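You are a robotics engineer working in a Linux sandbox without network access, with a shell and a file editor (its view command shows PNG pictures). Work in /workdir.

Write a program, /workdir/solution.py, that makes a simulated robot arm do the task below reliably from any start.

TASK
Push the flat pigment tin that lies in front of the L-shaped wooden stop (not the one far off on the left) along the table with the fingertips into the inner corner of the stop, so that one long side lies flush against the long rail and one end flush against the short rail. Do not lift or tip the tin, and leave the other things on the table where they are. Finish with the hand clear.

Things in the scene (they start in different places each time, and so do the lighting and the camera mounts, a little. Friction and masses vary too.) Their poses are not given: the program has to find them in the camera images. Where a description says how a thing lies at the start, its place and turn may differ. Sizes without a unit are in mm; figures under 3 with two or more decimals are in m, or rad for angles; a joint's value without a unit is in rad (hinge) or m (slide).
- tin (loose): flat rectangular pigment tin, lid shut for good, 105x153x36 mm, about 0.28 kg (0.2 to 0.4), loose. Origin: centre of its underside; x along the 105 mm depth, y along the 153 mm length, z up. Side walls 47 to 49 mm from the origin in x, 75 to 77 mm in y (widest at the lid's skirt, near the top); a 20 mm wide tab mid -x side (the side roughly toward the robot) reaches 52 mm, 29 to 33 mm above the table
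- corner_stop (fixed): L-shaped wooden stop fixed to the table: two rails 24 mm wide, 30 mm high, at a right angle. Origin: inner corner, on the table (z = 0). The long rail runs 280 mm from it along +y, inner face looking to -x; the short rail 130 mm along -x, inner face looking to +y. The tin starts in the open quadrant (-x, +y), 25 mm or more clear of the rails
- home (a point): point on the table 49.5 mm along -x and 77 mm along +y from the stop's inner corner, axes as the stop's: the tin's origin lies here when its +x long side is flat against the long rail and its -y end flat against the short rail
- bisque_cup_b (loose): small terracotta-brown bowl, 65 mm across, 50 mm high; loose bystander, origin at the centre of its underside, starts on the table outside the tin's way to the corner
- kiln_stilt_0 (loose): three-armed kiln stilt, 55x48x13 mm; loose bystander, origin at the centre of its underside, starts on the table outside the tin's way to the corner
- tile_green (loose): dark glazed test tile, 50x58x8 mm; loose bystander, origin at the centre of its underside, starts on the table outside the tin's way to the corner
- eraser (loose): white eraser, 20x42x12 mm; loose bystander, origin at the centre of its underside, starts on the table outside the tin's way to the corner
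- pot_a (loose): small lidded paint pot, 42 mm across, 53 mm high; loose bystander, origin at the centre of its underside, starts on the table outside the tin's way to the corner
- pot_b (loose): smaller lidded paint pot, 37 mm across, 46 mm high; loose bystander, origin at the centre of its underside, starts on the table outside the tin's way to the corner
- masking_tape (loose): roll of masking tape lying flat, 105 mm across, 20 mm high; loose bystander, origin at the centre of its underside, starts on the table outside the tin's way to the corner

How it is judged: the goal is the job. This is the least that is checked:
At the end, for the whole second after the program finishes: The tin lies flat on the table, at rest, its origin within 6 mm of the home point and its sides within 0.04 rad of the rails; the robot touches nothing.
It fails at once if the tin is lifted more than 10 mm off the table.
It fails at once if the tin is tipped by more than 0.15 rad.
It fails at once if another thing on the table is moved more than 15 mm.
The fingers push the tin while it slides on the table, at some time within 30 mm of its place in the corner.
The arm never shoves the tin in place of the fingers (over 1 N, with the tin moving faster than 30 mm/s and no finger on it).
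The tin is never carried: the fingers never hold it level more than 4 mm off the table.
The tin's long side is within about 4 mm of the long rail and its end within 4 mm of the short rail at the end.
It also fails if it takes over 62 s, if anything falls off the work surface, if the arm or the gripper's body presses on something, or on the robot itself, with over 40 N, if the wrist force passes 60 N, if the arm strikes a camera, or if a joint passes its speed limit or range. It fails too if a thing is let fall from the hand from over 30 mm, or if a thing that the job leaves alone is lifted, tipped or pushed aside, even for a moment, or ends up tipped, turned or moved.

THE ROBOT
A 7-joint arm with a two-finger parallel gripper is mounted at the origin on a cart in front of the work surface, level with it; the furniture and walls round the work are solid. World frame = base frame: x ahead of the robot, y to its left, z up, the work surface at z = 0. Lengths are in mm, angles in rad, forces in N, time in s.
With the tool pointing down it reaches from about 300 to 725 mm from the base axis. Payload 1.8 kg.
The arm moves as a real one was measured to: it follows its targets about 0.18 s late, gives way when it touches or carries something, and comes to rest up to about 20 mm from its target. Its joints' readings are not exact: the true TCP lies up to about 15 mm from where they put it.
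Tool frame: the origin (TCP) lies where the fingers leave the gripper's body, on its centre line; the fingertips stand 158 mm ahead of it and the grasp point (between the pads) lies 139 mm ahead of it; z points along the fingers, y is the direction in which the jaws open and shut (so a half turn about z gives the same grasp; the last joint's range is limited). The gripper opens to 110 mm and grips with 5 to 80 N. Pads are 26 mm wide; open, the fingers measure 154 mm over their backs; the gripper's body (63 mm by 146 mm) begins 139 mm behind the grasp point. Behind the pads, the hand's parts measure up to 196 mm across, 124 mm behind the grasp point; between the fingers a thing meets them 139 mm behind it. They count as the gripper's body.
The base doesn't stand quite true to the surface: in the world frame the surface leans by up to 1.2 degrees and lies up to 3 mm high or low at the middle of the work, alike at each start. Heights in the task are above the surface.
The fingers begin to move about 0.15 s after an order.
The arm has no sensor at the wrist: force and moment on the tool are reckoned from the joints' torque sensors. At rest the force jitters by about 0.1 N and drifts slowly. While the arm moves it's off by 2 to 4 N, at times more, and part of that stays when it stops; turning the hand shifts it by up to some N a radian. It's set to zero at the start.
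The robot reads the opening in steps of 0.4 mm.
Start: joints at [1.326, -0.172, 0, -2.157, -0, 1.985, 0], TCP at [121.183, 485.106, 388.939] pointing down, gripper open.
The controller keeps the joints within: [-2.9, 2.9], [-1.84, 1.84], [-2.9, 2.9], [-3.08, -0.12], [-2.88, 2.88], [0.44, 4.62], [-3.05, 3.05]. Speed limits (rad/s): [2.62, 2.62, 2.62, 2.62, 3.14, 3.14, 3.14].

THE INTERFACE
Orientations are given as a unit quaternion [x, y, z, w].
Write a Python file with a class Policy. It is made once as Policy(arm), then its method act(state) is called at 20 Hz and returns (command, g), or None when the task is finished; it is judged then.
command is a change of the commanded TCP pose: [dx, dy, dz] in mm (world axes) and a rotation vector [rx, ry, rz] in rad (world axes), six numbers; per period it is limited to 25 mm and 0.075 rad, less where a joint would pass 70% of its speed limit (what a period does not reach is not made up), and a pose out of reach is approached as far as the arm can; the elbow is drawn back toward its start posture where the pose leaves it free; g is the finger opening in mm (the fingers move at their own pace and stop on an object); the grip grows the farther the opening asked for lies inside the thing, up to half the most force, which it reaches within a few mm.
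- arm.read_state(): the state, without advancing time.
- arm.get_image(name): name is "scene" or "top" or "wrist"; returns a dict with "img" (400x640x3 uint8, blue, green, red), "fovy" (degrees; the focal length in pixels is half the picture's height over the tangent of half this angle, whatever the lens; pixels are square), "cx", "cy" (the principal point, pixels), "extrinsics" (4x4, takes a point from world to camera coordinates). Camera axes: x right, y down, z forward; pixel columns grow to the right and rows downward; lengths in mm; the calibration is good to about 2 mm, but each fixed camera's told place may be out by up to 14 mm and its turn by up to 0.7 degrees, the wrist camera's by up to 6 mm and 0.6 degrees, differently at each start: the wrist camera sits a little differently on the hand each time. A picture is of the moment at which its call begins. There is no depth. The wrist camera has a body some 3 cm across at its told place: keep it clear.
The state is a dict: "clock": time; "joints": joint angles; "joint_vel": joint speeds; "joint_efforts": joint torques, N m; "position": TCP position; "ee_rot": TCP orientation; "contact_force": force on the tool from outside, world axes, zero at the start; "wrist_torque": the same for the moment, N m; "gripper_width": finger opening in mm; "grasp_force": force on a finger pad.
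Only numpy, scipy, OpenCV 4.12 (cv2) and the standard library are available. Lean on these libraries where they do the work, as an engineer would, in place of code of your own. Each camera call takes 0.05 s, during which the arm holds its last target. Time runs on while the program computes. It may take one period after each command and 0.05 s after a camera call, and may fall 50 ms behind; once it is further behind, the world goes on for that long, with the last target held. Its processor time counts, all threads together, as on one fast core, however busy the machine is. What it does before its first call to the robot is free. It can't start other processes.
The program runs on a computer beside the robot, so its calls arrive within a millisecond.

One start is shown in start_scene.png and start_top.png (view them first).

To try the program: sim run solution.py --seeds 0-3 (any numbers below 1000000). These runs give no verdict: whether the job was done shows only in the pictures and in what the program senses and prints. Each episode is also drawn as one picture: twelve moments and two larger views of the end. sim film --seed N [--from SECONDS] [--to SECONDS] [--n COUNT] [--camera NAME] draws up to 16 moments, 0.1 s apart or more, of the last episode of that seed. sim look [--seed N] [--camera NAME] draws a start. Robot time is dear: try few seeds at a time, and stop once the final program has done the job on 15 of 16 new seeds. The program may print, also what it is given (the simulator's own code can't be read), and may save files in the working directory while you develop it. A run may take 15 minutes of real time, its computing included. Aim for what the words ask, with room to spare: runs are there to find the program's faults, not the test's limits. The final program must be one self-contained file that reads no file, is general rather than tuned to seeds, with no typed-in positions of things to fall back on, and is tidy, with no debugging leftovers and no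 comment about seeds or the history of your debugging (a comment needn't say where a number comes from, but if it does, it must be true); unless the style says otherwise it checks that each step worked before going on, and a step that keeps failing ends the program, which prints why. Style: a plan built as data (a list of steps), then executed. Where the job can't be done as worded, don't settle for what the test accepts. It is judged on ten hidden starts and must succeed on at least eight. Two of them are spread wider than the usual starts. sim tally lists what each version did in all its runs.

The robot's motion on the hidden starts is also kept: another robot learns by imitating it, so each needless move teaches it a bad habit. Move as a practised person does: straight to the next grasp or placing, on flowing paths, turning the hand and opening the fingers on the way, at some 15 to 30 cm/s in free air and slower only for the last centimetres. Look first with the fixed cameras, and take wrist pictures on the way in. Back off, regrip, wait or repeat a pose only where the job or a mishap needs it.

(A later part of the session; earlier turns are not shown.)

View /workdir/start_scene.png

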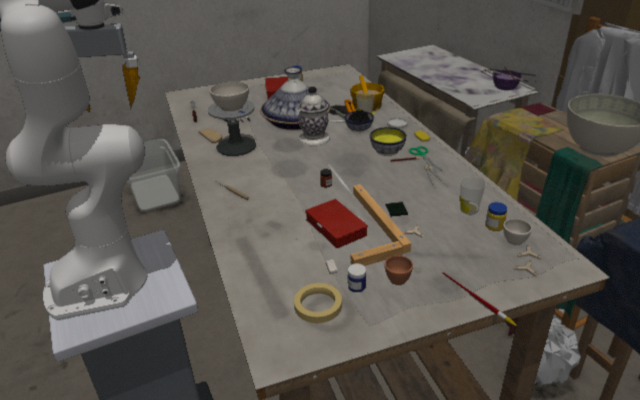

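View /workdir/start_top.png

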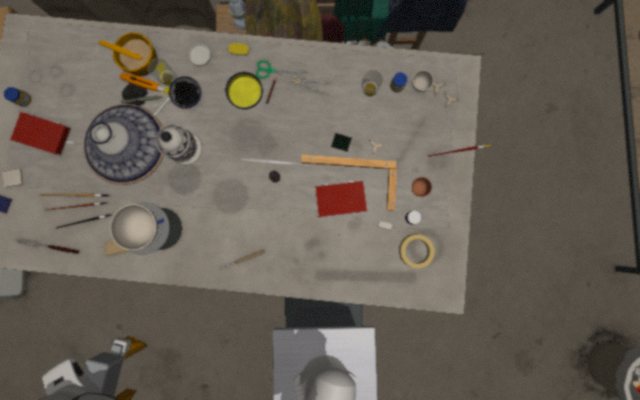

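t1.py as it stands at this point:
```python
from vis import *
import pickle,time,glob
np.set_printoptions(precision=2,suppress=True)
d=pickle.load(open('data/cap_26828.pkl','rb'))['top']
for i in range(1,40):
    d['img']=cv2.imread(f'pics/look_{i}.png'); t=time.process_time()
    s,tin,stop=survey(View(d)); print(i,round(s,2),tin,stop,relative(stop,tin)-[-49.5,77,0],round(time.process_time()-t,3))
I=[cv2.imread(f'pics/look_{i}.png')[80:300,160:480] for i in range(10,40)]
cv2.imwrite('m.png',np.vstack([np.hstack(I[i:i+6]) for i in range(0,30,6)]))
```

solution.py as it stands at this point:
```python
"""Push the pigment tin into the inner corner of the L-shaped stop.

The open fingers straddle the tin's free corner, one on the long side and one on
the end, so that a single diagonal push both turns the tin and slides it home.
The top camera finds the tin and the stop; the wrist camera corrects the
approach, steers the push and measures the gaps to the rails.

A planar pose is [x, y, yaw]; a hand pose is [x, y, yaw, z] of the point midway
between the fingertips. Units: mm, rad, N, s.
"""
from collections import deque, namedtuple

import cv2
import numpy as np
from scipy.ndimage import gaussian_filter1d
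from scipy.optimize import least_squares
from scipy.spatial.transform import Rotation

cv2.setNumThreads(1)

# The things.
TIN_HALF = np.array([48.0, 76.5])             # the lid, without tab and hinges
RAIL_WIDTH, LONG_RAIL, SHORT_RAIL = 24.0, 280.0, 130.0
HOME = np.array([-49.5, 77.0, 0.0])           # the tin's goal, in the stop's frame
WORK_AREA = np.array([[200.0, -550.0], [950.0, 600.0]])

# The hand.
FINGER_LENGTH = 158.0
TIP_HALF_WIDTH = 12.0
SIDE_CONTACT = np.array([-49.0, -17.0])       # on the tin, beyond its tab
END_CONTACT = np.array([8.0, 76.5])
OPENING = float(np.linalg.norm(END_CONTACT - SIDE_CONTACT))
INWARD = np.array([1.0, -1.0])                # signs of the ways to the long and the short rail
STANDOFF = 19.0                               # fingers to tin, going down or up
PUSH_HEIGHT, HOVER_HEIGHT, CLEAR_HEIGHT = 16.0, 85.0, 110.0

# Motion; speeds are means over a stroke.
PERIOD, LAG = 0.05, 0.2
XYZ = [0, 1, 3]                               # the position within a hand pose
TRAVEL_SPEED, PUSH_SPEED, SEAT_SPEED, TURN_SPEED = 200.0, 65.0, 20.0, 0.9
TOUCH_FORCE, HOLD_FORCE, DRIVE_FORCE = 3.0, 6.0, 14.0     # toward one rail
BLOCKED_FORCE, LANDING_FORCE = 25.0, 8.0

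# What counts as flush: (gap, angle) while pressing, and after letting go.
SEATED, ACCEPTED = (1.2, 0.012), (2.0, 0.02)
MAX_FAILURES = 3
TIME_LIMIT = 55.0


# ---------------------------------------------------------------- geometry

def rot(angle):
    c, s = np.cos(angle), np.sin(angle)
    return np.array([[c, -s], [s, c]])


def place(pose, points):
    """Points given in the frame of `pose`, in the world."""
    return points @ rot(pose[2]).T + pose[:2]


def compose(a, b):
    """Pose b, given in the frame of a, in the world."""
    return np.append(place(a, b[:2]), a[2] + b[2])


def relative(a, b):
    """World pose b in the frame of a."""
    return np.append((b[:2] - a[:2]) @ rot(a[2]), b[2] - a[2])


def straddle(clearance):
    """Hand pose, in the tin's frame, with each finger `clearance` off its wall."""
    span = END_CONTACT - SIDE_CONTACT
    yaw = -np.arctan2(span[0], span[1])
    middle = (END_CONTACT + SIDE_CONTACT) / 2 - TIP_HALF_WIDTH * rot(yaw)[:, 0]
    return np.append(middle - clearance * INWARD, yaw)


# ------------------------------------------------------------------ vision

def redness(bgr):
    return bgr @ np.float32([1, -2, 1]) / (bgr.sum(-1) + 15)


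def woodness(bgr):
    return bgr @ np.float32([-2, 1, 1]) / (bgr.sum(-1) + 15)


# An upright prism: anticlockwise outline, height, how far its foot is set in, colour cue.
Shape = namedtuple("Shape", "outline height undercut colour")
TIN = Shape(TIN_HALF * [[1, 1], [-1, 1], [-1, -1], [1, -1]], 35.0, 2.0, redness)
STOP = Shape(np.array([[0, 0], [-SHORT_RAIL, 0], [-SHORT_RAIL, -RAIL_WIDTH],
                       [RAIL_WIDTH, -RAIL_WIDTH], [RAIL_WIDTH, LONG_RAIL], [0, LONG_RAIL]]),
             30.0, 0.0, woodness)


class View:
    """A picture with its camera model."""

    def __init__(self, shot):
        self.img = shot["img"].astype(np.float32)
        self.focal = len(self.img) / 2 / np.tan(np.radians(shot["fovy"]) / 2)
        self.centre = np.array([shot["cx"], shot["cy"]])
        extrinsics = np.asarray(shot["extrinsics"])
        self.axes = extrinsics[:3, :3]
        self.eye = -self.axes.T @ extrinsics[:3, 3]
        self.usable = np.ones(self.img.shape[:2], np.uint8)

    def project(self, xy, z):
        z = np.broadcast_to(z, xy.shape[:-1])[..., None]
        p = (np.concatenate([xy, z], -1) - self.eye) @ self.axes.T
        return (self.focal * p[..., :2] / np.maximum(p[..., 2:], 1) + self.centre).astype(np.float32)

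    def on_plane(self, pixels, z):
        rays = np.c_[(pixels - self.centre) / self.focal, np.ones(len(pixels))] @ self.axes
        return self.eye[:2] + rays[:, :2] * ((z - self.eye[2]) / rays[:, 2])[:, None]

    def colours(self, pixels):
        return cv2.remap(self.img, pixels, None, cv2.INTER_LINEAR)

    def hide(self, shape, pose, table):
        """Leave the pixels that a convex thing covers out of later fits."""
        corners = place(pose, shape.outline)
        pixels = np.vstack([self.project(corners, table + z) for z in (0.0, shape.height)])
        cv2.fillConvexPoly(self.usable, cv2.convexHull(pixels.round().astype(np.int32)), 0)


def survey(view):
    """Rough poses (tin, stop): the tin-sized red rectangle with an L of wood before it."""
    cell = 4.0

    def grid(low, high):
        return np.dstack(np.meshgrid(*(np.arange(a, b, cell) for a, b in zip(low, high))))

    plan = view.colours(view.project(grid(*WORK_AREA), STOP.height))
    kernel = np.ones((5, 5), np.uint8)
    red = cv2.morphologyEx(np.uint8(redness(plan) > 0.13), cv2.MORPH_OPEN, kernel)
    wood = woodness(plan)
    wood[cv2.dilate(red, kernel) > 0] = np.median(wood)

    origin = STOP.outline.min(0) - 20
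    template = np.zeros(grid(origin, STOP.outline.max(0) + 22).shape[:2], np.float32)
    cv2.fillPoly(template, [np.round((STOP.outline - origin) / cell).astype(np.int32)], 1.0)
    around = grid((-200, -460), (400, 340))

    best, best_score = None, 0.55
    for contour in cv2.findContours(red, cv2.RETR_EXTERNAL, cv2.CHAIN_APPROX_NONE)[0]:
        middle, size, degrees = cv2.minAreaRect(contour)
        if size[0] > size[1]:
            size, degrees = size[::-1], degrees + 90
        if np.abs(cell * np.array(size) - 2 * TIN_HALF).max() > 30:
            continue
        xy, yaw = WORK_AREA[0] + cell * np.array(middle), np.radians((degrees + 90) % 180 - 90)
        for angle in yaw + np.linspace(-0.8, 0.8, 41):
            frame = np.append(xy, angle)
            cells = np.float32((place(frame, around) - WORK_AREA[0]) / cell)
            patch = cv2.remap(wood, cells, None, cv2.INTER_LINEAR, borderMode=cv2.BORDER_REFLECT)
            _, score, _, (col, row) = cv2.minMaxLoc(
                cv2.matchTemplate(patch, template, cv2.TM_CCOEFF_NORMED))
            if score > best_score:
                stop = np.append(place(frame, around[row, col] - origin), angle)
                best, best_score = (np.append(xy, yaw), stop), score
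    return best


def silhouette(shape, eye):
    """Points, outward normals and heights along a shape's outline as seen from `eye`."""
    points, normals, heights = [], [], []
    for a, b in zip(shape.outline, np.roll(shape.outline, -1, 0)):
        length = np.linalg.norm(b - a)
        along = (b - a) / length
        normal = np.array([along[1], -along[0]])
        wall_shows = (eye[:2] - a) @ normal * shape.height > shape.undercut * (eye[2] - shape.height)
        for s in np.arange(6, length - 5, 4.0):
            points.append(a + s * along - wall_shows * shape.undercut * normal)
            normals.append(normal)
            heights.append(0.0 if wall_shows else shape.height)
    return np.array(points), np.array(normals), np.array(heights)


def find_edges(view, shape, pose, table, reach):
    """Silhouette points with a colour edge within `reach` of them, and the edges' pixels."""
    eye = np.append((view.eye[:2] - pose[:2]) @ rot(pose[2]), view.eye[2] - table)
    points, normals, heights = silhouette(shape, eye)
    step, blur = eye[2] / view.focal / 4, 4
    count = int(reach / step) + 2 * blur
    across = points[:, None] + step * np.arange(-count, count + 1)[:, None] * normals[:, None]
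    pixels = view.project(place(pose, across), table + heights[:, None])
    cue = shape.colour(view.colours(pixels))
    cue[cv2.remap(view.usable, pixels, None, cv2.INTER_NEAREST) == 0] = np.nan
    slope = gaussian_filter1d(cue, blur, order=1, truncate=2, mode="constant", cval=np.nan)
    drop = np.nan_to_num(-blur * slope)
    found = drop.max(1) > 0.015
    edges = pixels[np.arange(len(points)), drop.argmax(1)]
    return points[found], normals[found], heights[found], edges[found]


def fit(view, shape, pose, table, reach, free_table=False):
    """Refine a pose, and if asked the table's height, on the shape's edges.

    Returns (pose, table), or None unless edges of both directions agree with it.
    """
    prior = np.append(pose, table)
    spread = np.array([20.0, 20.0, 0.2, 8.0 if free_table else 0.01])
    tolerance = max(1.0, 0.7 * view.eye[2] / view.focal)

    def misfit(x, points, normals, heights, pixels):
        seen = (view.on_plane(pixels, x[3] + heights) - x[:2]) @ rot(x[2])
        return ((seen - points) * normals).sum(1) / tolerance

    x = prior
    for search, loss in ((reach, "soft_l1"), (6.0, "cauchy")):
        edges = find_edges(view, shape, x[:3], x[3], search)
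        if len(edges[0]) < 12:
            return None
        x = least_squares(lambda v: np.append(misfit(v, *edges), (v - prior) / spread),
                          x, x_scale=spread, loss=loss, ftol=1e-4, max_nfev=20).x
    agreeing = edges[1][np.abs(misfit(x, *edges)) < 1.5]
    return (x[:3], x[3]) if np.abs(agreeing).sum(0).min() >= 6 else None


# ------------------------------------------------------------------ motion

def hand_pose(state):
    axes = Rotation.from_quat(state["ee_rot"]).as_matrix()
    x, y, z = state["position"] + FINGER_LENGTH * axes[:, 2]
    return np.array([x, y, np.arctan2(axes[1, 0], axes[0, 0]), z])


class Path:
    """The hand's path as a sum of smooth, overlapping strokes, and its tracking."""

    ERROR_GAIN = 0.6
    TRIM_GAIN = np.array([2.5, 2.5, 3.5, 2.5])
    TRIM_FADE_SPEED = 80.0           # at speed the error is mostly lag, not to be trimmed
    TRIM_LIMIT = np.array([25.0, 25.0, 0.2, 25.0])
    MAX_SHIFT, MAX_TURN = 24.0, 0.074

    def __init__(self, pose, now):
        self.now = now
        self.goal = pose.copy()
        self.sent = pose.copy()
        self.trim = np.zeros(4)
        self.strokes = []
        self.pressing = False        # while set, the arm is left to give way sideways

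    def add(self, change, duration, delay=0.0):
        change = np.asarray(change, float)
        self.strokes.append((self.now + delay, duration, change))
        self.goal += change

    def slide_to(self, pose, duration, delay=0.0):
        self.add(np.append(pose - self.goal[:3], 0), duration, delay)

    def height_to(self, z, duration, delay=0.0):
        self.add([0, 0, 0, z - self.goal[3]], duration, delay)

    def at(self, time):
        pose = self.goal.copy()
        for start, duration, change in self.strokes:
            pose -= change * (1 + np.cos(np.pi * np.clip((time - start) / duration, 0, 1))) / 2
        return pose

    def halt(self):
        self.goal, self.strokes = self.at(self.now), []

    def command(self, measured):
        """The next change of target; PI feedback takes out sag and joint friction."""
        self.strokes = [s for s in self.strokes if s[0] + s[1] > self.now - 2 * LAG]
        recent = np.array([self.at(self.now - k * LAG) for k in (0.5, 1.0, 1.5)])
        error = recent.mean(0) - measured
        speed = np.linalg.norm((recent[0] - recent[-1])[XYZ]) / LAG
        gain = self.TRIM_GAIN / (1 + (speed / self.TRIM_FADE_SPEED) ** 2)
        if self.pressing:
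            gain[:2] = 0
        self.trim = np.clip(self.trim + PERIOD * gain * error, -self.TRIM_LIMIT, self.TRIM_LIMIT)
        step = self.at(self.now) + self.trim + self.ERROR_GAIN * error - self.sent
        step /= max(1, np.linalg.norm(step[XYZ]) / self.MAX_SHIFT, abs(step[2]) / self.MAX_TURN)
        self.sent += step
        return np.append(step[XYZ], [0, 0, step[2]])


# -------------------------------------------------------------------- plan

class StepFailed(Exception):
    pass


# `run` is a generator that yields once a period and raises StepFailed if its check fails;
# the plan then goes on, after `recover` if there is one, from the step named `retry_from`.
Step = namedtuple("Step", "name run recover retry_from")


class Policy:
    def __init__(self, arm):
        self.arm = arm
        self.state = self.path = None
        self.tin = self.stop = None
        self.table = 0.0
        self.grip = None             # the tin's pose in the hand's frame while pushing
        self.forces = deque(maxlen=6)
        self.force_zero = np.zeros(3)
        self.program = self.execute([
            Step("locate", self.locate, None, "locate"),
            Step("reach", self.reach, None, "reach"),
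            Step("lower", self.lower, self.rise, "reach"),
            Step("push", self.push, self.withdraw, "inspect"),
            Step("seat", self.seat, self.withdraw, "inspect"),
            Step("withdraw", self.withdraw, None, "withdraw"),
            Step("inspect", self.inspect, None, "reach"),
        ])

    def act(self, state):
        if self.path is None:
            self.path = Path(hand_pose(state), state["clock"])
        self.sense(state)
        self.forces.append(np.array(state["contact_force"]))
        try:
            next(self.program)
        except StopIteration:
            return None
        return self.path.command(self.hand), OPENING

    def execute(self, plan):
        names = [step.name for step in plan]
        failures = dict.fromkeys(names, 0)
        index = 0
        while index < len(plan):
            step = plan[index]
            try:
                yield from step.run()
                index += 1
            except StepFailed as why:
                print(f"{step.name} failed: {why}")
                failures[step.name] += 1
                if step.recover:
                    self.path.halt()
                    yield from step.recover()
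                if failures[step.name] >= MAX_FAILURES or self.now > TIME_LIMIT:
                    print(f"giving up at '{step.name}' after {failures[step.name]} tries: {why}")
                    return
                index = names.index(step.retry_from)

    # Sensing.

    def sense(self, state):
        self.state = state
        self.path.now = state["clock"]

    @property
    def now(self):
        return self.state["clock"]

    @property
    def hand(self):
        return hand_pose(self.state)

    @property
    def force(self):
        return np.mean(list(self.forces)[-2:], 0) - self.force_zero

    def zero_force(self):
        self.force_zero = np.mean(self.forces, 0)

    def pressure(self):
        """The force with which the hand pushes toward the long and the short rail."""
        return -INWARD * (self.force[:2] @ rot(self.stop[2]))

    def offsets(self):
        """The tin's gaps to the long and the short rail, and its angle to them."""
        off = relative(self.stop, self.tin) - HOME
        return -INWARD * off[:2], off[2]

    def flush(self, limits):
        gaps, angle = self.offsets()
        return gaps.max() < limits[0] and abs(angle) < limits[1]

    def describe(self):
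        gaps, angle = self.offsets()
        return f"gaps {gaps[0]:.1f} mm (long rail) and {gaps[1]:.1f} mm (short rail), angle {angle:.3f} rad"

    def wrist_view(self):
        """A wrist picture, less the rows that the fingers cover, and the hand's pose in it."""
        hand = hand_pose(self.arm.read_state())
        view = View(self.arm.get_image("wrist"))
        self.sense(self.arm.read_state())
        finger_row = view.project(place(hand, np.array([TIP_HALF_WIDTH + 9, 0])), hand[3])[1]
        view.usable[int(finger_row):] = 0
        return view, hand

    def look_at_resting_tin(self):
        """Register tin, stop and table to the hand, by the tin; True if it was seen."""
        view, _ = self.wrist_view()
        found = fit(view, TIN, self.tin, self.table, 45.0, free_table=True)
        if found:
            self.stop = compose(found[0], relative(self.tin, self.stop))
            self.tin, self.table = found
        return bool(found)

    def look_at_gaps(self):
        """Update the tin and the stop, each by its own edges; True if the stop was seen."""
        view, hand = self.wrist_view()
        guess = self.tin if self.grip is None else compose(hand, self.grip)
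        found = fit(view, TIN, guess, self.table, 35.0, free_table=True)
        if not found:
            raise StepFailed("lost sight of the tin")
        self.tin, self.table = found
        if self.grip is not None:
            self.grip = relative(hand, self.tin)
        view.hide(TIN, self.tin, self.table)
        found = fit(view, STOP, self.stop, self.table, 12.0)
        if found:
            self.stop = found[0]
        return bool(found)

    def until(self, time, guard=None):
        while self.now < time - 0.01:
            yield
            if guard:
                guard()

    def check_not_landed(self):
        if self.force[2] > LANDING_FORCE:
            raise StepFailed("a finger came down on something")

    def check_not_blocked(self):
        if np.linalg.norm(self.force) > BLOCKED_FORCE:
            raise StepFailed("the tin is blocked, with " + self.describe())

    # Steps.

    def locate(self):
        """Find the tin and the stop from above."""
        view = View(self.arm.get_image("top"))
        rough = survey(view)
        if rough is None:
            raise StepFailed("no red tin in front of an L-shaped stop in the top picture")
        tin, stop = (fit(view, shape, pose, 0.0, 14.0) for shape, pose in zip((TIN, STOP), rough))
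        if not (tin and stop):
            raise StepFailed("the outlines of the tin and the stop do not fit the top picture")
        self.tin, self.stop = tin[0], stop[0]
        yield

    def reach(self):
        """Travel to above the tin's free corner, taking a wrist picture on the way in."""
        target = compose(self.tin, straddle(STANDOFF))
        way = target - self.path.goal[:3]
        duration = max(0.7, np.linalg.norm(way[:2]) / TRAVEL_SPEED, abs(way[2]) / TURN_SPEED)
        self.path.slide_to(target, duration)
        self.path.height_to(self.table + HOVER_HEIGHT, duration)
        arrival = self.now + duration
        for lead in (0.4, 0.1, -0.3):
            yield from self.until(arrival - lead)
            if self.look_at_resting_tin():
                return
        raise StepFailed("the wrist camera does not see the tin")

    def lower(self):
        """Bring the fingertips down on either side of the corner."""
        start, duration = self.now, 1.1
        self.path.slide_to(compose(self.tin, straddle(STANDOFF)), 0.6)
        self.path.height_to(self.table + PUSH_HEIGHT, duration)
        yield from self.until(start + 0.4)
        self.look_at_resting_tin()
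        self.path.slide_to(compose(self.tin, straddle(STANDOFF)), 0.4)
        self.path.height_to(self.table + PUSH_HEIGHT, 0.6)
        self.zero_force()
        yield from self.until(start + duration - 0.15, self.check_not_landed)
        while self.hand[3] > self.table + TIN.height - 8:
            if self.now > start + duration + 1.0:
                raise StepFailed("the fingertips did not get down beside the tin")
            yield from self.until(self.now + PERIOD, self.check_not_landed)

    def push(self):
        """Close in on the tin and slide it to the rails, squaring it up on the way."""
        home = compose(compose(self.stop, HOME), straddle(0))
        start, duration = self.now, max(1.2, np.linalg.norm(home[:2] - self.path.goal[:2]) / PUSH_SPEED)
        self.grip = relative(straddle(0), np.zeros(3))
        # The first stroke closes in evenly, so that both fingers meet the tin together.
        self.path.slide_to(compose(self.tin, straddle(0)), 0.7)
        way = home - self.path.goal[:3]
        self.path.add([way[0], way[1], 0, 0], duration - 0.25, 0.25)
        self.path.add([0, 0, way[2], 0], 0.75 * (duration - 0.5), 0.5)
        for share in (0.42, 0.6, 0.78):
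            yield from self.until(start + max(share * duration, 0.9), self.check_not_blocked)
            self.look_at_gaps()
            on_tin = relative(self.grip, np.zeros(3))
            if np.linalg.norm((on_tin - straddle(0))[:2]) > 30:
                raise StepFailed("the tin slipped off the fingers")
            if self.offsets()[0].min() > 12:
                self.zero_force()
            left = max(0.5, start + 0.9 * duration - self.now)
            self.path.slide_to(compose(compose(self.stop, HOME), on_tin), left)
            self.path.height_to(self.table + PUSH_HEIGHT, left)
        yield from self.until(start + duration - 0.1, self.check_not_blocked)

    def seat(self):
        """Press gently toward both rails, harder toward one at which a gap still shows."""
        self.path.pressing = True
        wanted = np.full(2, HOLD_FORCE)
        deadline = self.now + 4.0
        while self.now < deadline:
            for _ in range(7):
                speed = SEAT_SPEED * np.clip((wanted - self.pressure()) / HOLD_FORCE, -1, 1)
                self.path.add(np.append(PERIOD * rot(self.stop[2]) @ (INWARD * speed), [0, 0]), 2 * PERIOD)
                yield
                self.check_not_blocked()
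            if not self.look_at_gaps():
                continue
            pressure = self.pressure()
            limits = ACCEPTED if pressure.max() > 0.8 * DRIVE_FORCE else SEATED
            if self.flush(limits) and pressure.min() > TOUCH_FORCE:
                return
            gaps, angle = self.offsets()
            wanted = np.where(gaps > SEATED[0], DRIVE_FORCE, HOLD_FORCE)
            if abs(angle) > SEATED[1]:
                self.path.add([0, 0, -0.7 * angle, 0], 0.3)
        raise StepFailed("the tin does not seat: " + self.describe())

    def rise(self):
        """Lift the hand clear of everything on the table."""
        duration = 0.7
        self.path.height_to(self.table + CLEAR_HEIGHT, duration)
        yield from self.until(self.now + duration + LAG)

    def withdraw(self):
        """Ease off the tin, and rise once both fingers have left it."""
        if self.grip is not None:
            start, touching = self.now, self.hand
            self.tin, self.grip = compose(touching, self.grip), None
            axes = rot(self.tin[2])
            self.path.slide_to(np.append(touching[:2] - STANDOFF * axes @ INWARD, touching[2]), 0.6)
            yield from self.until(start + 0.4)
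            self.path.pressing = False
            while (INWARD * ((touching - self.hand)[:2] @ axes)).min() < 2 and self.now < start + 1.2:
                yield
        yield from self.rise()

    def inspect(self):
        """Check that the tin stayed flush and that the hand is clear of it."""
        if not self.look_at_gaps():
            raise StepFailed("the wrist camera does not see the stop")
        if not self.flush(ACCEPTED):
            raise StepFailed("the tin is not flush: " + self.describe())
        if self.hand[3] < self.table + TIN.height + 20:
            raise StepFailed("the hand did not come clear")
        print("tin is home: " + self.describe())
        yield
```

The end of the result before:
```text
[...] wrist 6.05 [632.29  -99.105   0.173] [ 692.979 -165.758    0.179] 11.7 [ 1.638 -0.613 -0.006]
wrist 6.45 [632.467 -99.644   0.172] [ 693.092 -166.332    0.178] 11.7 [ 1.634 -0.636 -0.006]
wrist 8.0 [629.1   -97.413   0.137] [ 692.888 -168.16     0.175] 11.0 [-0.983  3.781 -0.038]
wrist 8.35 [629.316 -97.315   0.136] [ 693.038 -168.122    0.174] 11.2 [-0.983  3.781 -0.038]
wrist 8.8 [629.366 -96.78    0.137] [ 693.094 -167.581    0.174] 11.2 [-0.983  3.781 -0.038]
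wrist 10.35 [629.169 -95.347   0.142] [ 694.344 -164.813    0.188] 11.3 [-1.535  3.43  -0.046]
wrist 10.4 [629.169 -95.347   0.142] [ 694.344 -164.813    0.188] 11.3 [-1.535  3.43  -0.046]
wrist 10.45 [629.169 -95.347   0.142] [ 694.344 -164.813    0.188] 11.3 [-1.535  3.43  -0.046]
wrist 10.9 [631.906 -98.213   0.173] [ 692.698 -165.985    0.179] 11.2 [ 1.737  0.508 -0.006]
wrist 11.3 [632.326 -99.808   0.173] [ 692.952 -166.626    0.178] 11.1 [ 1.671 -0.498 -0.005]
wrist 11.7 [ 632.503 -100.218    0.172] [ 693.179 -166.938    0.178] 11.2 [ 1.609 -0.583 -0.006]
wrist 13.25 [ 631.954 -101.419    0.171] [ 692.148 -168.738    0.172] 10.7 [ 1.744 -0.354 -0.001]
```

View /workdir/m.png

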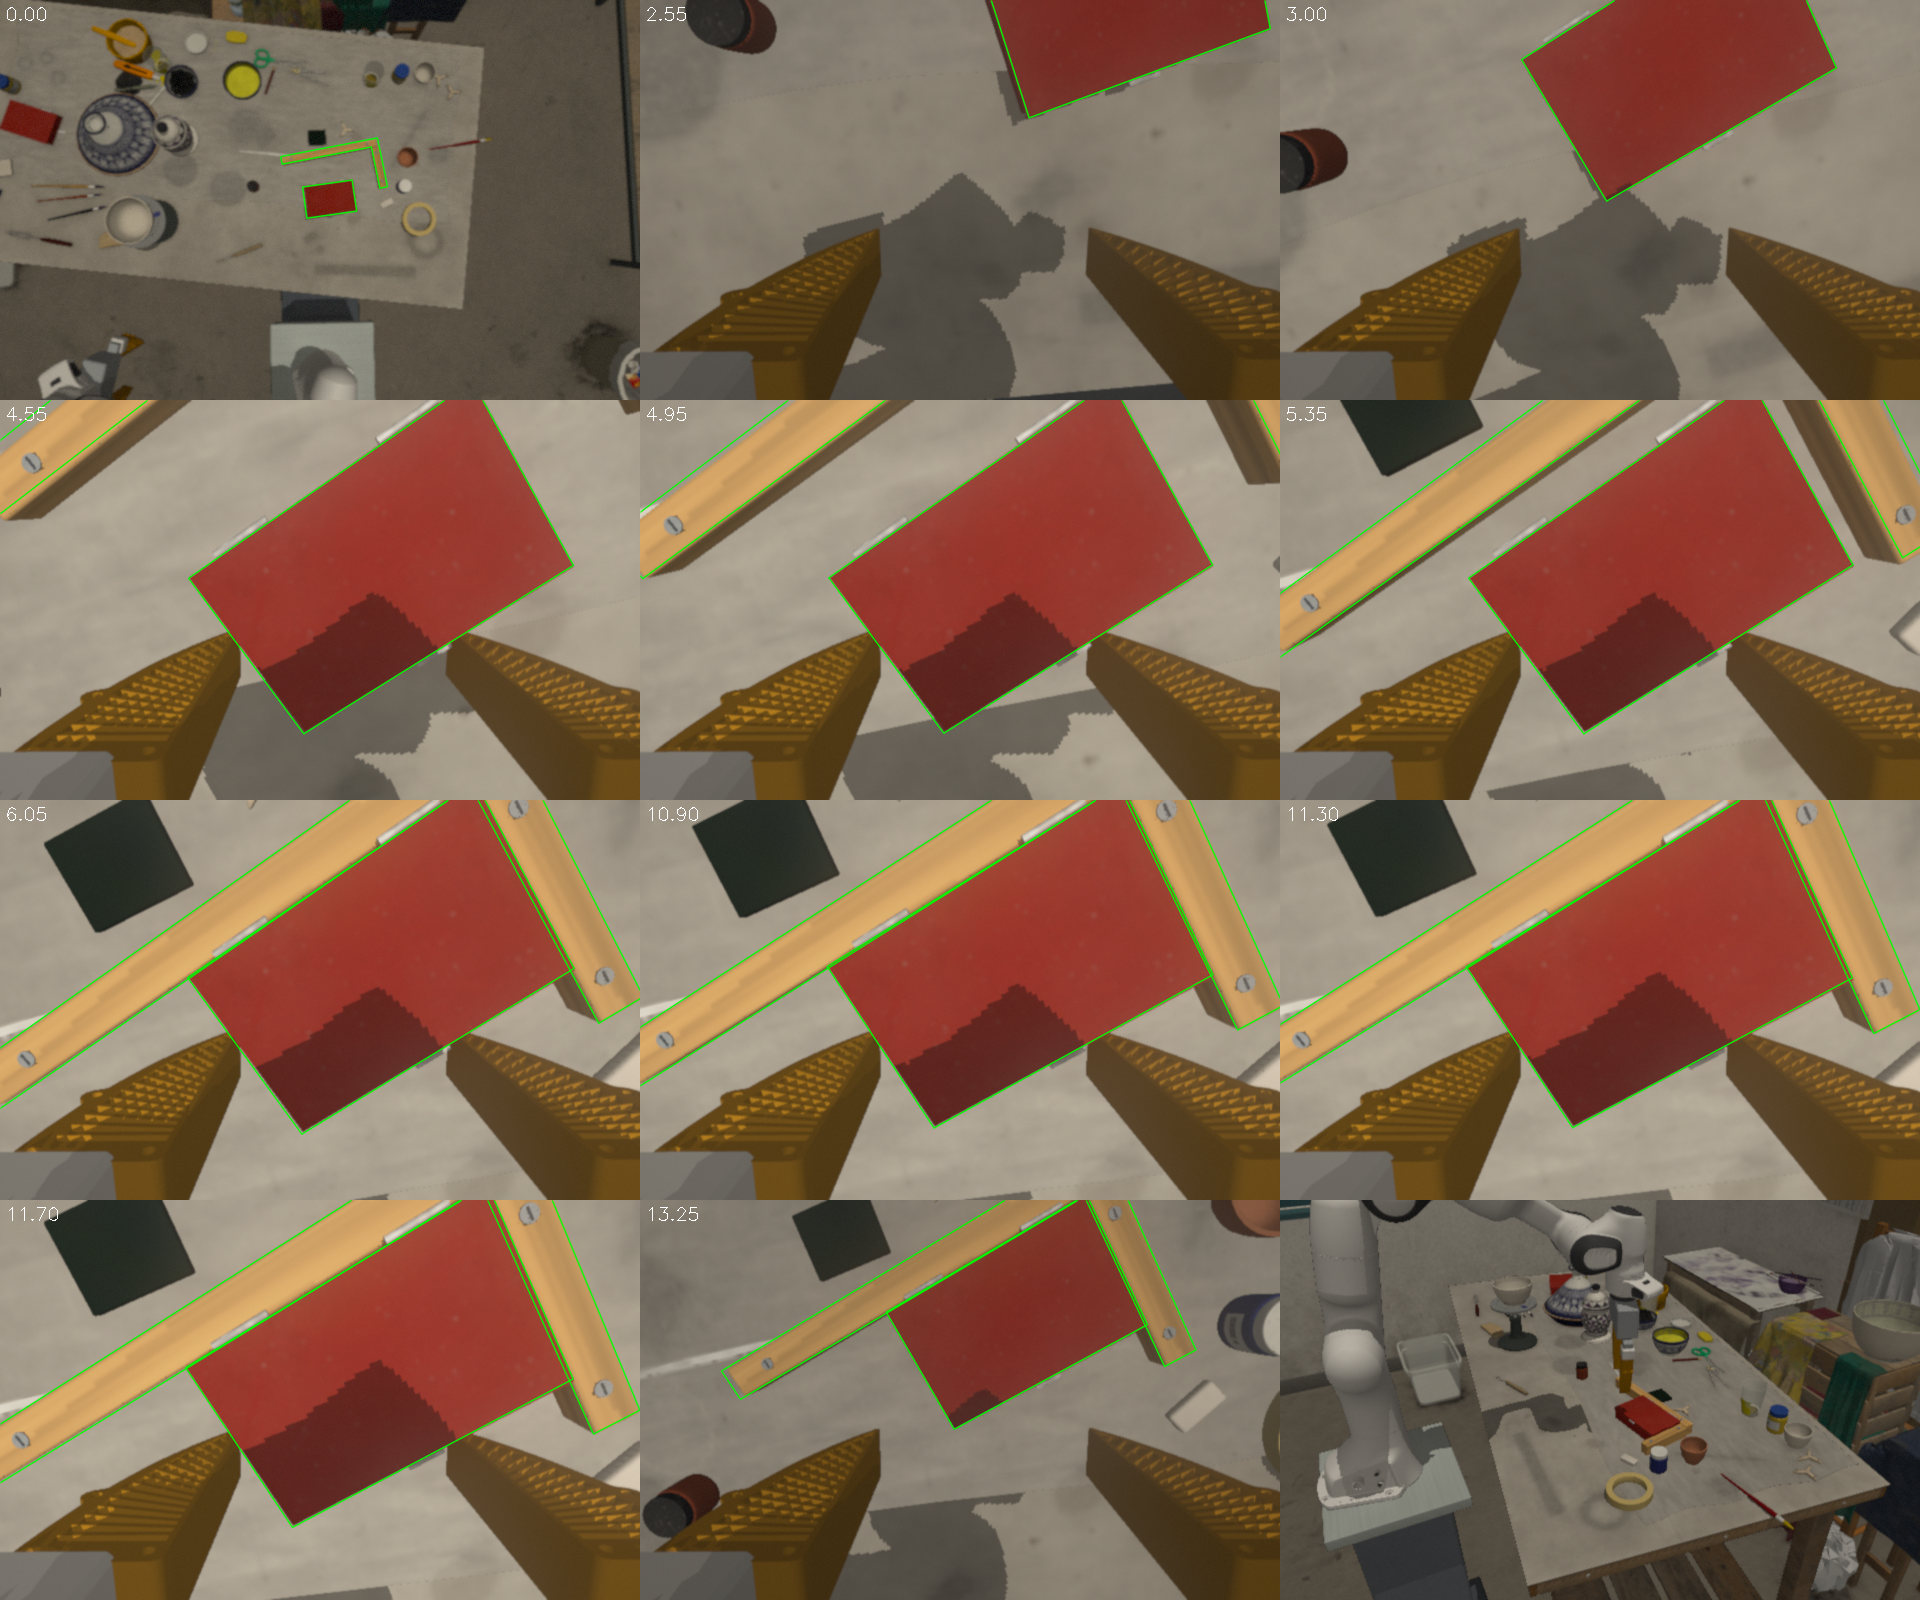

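```bash
cd /workdir; cat > ed.py <<'E'
s=open('solution.py').read()
def R(a,b):
    global s
    assert s.count(a)==1,a
    s=s.replace(a,b)
R("HOME = np.array([-49.5, 77.0, 0.0])           # the tin's goal, in the stop's frame","HOME = np.append(TIN_HALF * [-1, 1], 0.0)     # the lid's centre when flush, in the stop's frame")
R("np.array([-49.0, -17.0])       # on the tin, beyond its tab","np.array([-48.0, -22.0])       # on the tin, well beyond its tab")
R("np.array([8.0, 76.5])","np.array([0.9, 76.5])")
R("""# fingers to tin, going down or up
""","""# fingers to tin, going down
BACK_OFF = np.array([-22.0, 11.0])            # mostly off the long side, not to hook the tab
""")
R("= 3.0, 6.0, 14.0 ","= 2.0, 5.0, 14.0 ")
R("(1.2, 0.012), (2.0, 0.02)","(0.6, 0.012), (1.8, 0.02)")
R("""        self.path.add([way[0], way[1], 0, 0], duration - 0.25, 0.25)
""","""        # Leading toward the long rail keeps the line of the push between the two fingers.
        for axis, delay, end in zip(rot(self.stop[2]).T, (0.25, 0.4), (0.95, 1.0)):
            self.path.add(np.append(axis * (way[:2] @ axis), [0, 0]), end * duration - delay, delay)
""")
R("""        for share in (0.42, 0.6, 0.78):
            yield from self.until(start + max(share * duration, 0.9), self.check_not_blocked)
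""","""        for moment in np.arange(0.8 * duration, 0.9, -0.4)[::-1]:
            yield from self.until(start + moment, self.check_not_blocked)
""")
R("pressure.min() > TOUCH_FORCE","pressure.max() > TOUCH_FORCE")
R("""            self.path.slide_to(np.append(touching[:2] - STANDOFF * axes @ INWARD, touching[2]), 0.6)
""","""            self.path.slide_to(touching[:3], 0.2)
            self.path.add(np.append(axes @ BACK_OFF, [0, 0]), 0.55)
""")
R("duration = 0.7\n","duration = 0.8\n")
open('solution.py','w').write(s)
E
python3 ed.py; cat solution.py dbg_tail.py > dbg.py; rm data/run_*; sim run dbg.py --seeds 1,2,9,22,25,34
cat > summ.py <<'E'
from solution import *
import pickle,glob,os
np.set_printoptions(precision=2,suppress=True,linewidth=200)
I=[]
for f in sorted(glob.glob('data/run_*'),key=os.path.getmtime):
    d=pickle.load(open(f,'rb')); L=d['log']; P=d['pics']
    T={}
    for l in L: T.setdefault(l['step'],round(l['st']['clock'],2))
    y=np.array([hand_pose(l['st'])[2] for l in L if l['step'] in('push','seat')])
    print(f,T,'start',relative(P[0]['stop'],P[0]['tin'])-HOME,'camcorr',P[2]['tin']-P[0]['tin'])
    print('   tables',np.array([p['table'] for p in P[1:]]).round(1),'yaw net/total %.2f %.2f'%(y[-1]-y[0],np.abs(np.diff(y)).sum()),'fz lower %.1f'%max(l['f'][2] for l in L if l['step']=='lower'))
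    print('   ',*[(relative(p['stop'],p['tin'])-HOME)*[1,1,100] for p in P[3:]])
    I+=[P[-2]['shot']['img']]
while len(I)%3: I.append(I[0]*0)
cv2.imwrite('m.png',np.vstack([np.hstack(I[i:i+3]) for i in range(0,len(I),3)]))
E
python3 summ.py
```

View /workdir/m.png

```text
seed 1: ran (9.1 s)
  peaks (forces smoothed over 0.04 s; joint_speed as a share of its limit): {'wrist_N': 5.23, 'joint_speed': 0.22}
  printed:
    tin is home: gaps -0.2 mm (long rail) and 0.2 mm (short rail), angle -0.001 rad
    key 27487
seed 2: ran (9.65 s)
  peaks (forces smoothed over 0.04 s; joint_speed as a share of its limit): {'wrist_N': 7.29, 'joint_speed': 0.2}
  printed:
    tin is home: gaps 0.0 mm (long rail) and 0.0 mm (short rail), angle -0.003 rad
    key 31614
seed 9: ran (9.35 s)
  peaks (forces smoothed over 0.04 s; joint_speed as a share of its limit): {'wrist_N': 5.15, 'joint_speed': 0.23}
  printed:
    tin is home: gaps -0.5 mm (long rail) and 0.3 mm (short rail), angle -0.002 rad
    key 27531
seed 22: ran (9.15 s)
  peaks (forces smoothed over 0.04 s; joint_speed as a share of its limit): {'wrist_N': 6.18, 'joint_speed': 0.23}
  printed:
    tin is home: gaps -0.2 mm (long rail) and 0.4 mm (short rail), angle 0.002 rad
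    key 6011
seed 25: ran (9.0 s)
  peaks (forces smoothed over 0.04 s; joint_speed as a share of its limit): {'wrist_N': 8.15, 'joint_speed': 0.24}
  printed:
    tin is home: gaps 0.1 mm (long rail) and 0.1 mm (short rail), angle -0.002 rad
    key 19364
seed 34: ran (8.9 s)
  peaks (forces smoothed over 0.04 s; joint_speed as a share of its limit): {'wrist_N': 7.75, 'joint_speed': 0.17}
  printed:
    tin is home: gaps -0.1 mm (long rail) and 0.4 mm (short rail), angle 0.001 rad
    key 9778
seed 1 drawn, picture: /workdir/pics/film_14_1.png
seed 2 drawn, picture: /workdir/pics/film_14_2.png
seed 9 drawn, picture: /workdir/pics/film_14_9.png
seed 22 drawn, picture: /workdir/pics/film_14_22.png
seed 25 drawn, picture: /workdir/pics/film_14_25.png
seed 34 drawn, picture: /workdir/pics/film_14_34.png
6 run
data/run_27487.pkl {'locate': 0.0, 'reach': 0.1, 'lower': 2.55, 'push': 3.6, 'seat': 5.75, 'withdraw': 6.1, 'inspect': 7.65, '': 7.75} start [-85.48  81.6   -0.05] camcorr [ 14.7  -21.73  -0.01]
   tables [ 8.1  8.5  8.8  9.7 10.5 11.3 10.5] yaw net/total -0.02 0.09 fz lower 1.4
    [-70.31  75.8    4.98] [-43.36  54.09   5.48] [-13.98  24.61   2.45] [ 0.17 -0.12 -0.58] [ 0.22  0.23 -0.12]
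data/run_6011.pkl {'locate': 0.0, 'reach': 0.1, 'lower': 2.3, 'push': 3.4, 'seat': 5.8, 'withdraw': 6.15, 'inspect': 7.7, '': 7.8} start [-80.08 114.24   0.2 ] camcorr [ 7.96 -2.68  0.01]
   tables [4.9 4.3 4.9 5.6 6.5 7.4 6.3] yaw net/total -0.18 0.20 fz lower 2.7
    [-58.59  93.98  14.46] [-34.94  62.81   5.16] [-11.81  29.55  -0.01] [ 0.13  0.02 -0.37] [0.21 0.43 0.22]
data/run_31614.pkl {'locate': 0.0, 'reach': 0.1, 'lower': 2.6, 'push': 3.65, 'seat': 5.9, 'withdraw': 6.65, 'inspect': 8.2, '': 8.3} start [-75.82  97.93  -0.27] camcorr [-8.81 -9.14 -0.01]
   tables [6.5 5.9 6.7 7.6 8.2 9.  9.1 8.3] yaw net/total 0.30 0.35 fz lower 2.4
    [-65.68  86.5  -25.43] [-35.83  59.86 -15.07] [-9.95 31.24 -2.75] [ 0.03 -0.11 -0.24] [ 0.08 -0.25 -0.22] [-0.04  0.   -0.25]
data/run_27531.pkl {'locate': 0.0, 'reach': 0.1, 'lower': 2.7, 'push': 3.75, 'seat': 6.0, 'withdraw': 6.35, 'inspect': 7.9, '': 8.0} start [-70.59 110.61   0.25] camcorr [ -7.87 -17.1   -0.  ]
   tables [ 8.8  9.4 10.3 11.1 12.1 12.6 12.2] yaw net/total -0.22 0.25 fz lower 1.7
    [-51.58  92.11  18.75] [-29.69  59.1    7.79] [-8.52 25.8   0.45] [ 0.3   0.05 -0.33] [ 0.47  0.27 -0.25]
data/run_19364.pkl {'locate': 0.0, 'reach': 0.1, 'lower': 2.05, 'push': 3.1, 'seat': 5.25, 'withdraw': 6.0, 'inspect': 7.55, '': 7.65} start [-96.6   64.89   0.17] camcorr [17.05  5.44 -0.01]
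   tables [5.3 5.8 5.9 6.6 7.3 8.2 8.3 7.9] yaw net/total -0.26 0.28 fz lower 3.2
    [-80.49  60.81  24.69] [-49.39  45.49  16.91] [-17.93  20.96   6.15] [ 0.   -0.14 -0.5 ] [-0.04 -0.44 -0.63] [-0.15  0.09 -0.25]
data/run_9778.pkl {'locate': 0.0, 'reach': 0.1, 'lower': 1.85, 'push': 2.9, 'seat': 5.15, 'withdraw': 5.9, 'inspect': 7.45, '': 7.55} start [-79.11 100.01   0.24] camcorr [10.86 10.   -0.01]
   tables [7.  5.9 6.3 7.  7.7 8.3 8.3 7.5] yaw net/total -0.26 0.28 fz lower 0.5
    [-61.27  89.5   22.82] [-36.92  61.32  11.06] [-12.74  28.74   2.07] [ 0.09  0.02 -0.48] [ 0.08  0.01 -0.35] [0.07 0.43 0.05]
```

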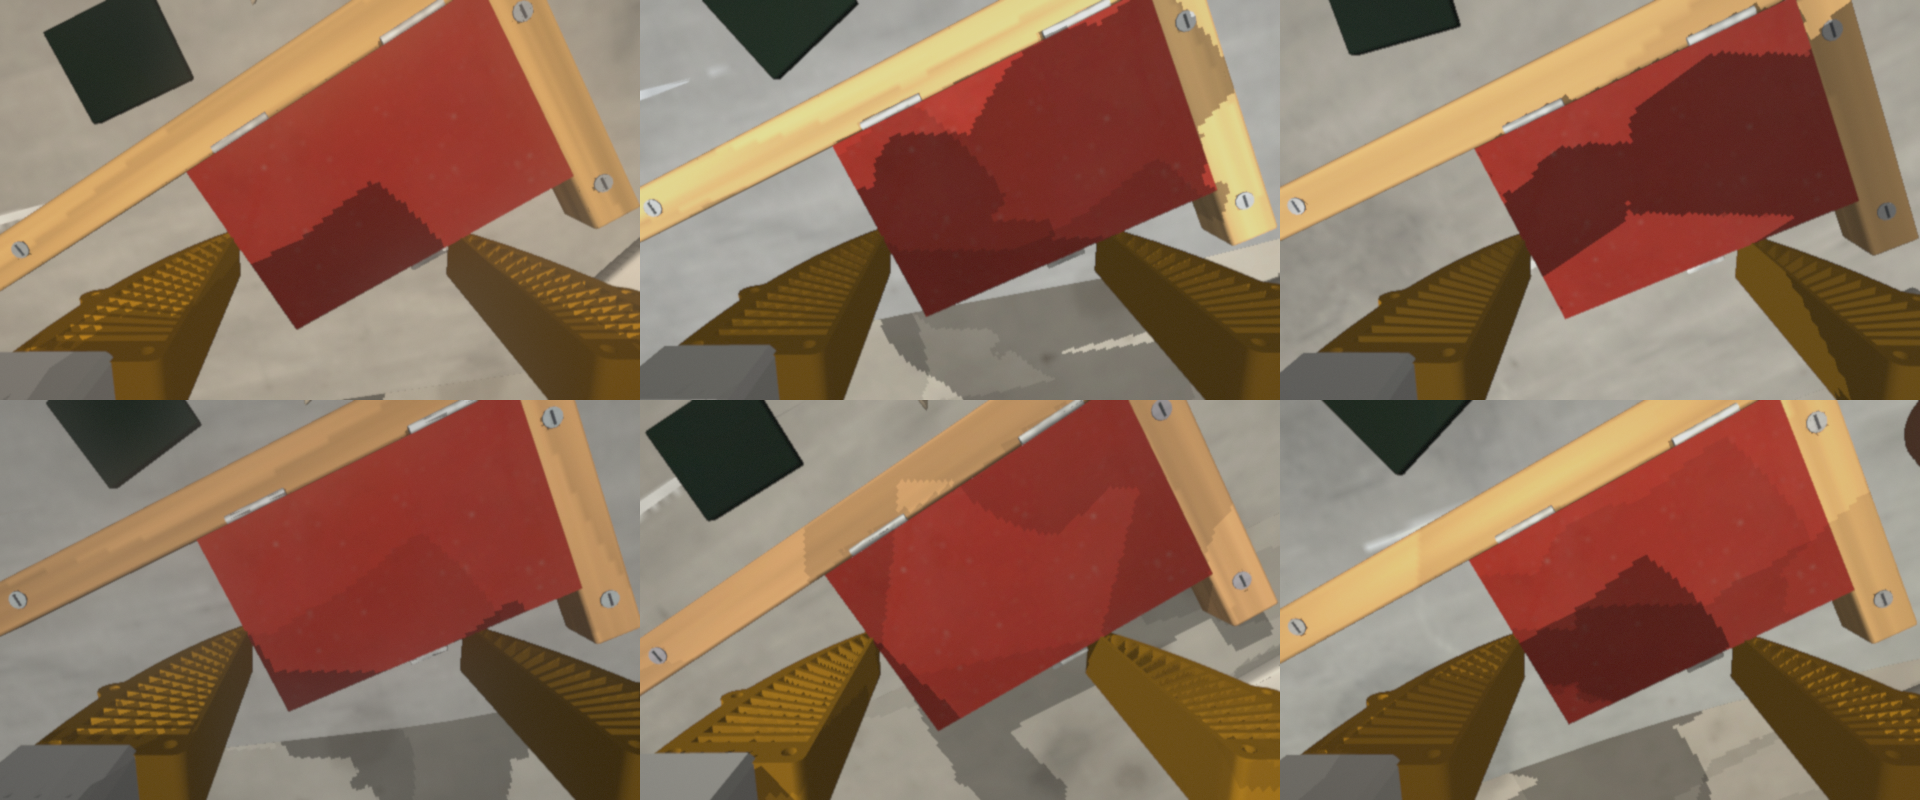

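```bash
cd /workdir; sed -i 's/^TIME_LIMIT = 55.0/TIME_LIMIT = 48.0                             # no new try is begun after this/' solution.py
cat > t6.py <<'E'
from solution import *
import pickle,glob
np.set_printoptions(precision=2,suppress=True,linewidth=200)
rng=np.random.default_rng(0)
for r in (20,35,45):
  n=dict(ok=0,none=0,bad=0,bad2=0)
  for f in glob.glob('data/run_*'):
    P=pickle.load(open(f,'rb'))['pics']; V=[View(p['shot']) for p in P[1:3]]
    for v in V: v.usable[205:]=0
    for a in np.arange(0,6.28,.4):
        g=P[1]['tin']+[r*np.cos(a),r*np.sin(a),rng.normal()*.02]
        x=fit(V[0],TIN,g,0,45.,True)
        k='none' if x is None else 'ok' if np.linalg.norm(x[0][:2]-P[1]['tin'][:2])<4 and abs(x[1]-P[1]['table'])<5 else 'bad'
        n[k]+=1
        if k=='bad': print(f,r,x[0]-P[1]['tin'],round(x[1]-P[1]['table'],1))
        y=fit(V[1],TIN,*(x or (g,0)),45.,True)
        n['bad2']+= y is None or np.linalg.norm(y[0][:2]-P[2]['tin'][:2])>2 or abs(y[1]-P[2]['table'])>3
  print(r,n)
d=pickle.load(open('data/cap_26828.pkl','rb'))
cv2.imwrite('m.png',np.hstack([d['top']['img'],d['scene']['img']]))
E
python3 t6.py
```

View /workdir/m.png

View /workdir/pics/film_14_34.png

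```text
20 {'ok': 96, 'none': 0, 'bad': 0, 'bad2': np.int64(0)}
35 {'ok': 96, 'none': 0, 'bad': 0, 'bad2': np.int64(0)}
data/run_6011.pkl 45 [ -7.42 -13.2    0.  ] -86.5
data/run_6011.pkl 45 [-3.38 -6.02  0.  ] -39.6
data/run_27487.pkl 45 [-0.36 -1.07  0.  ] -6.4
data/run_9778.pkl 45 [ 0.09 -0.75  0.  ] -6.8
data/run_9778.pkl 45 [ 0.42 -3.25  0.  ] -30.0
data/run_19364.pkl 45 [-1.76 -3.65 -0.  ] -31.1
data/run_19364.pkl 45 [ 0.44  0.86 -0.  ] 7.5
data/run_31614.pkl 45 [-2.29  5.83 -0.  ] -123.2
data/run_31614.pkl 45 [-0.42  1.05 -0.  ] -21.9
data/run_31614.pkl 45 [-22.2  -34.77  -0.  ] -80.3
data/run_31614.pkl 45 [-22.38 -35.15  -0.  ] -81.2
45 {'ok': 79, 'none': 6, 'bad': 11, 'bad2': np.int64(0)}
```

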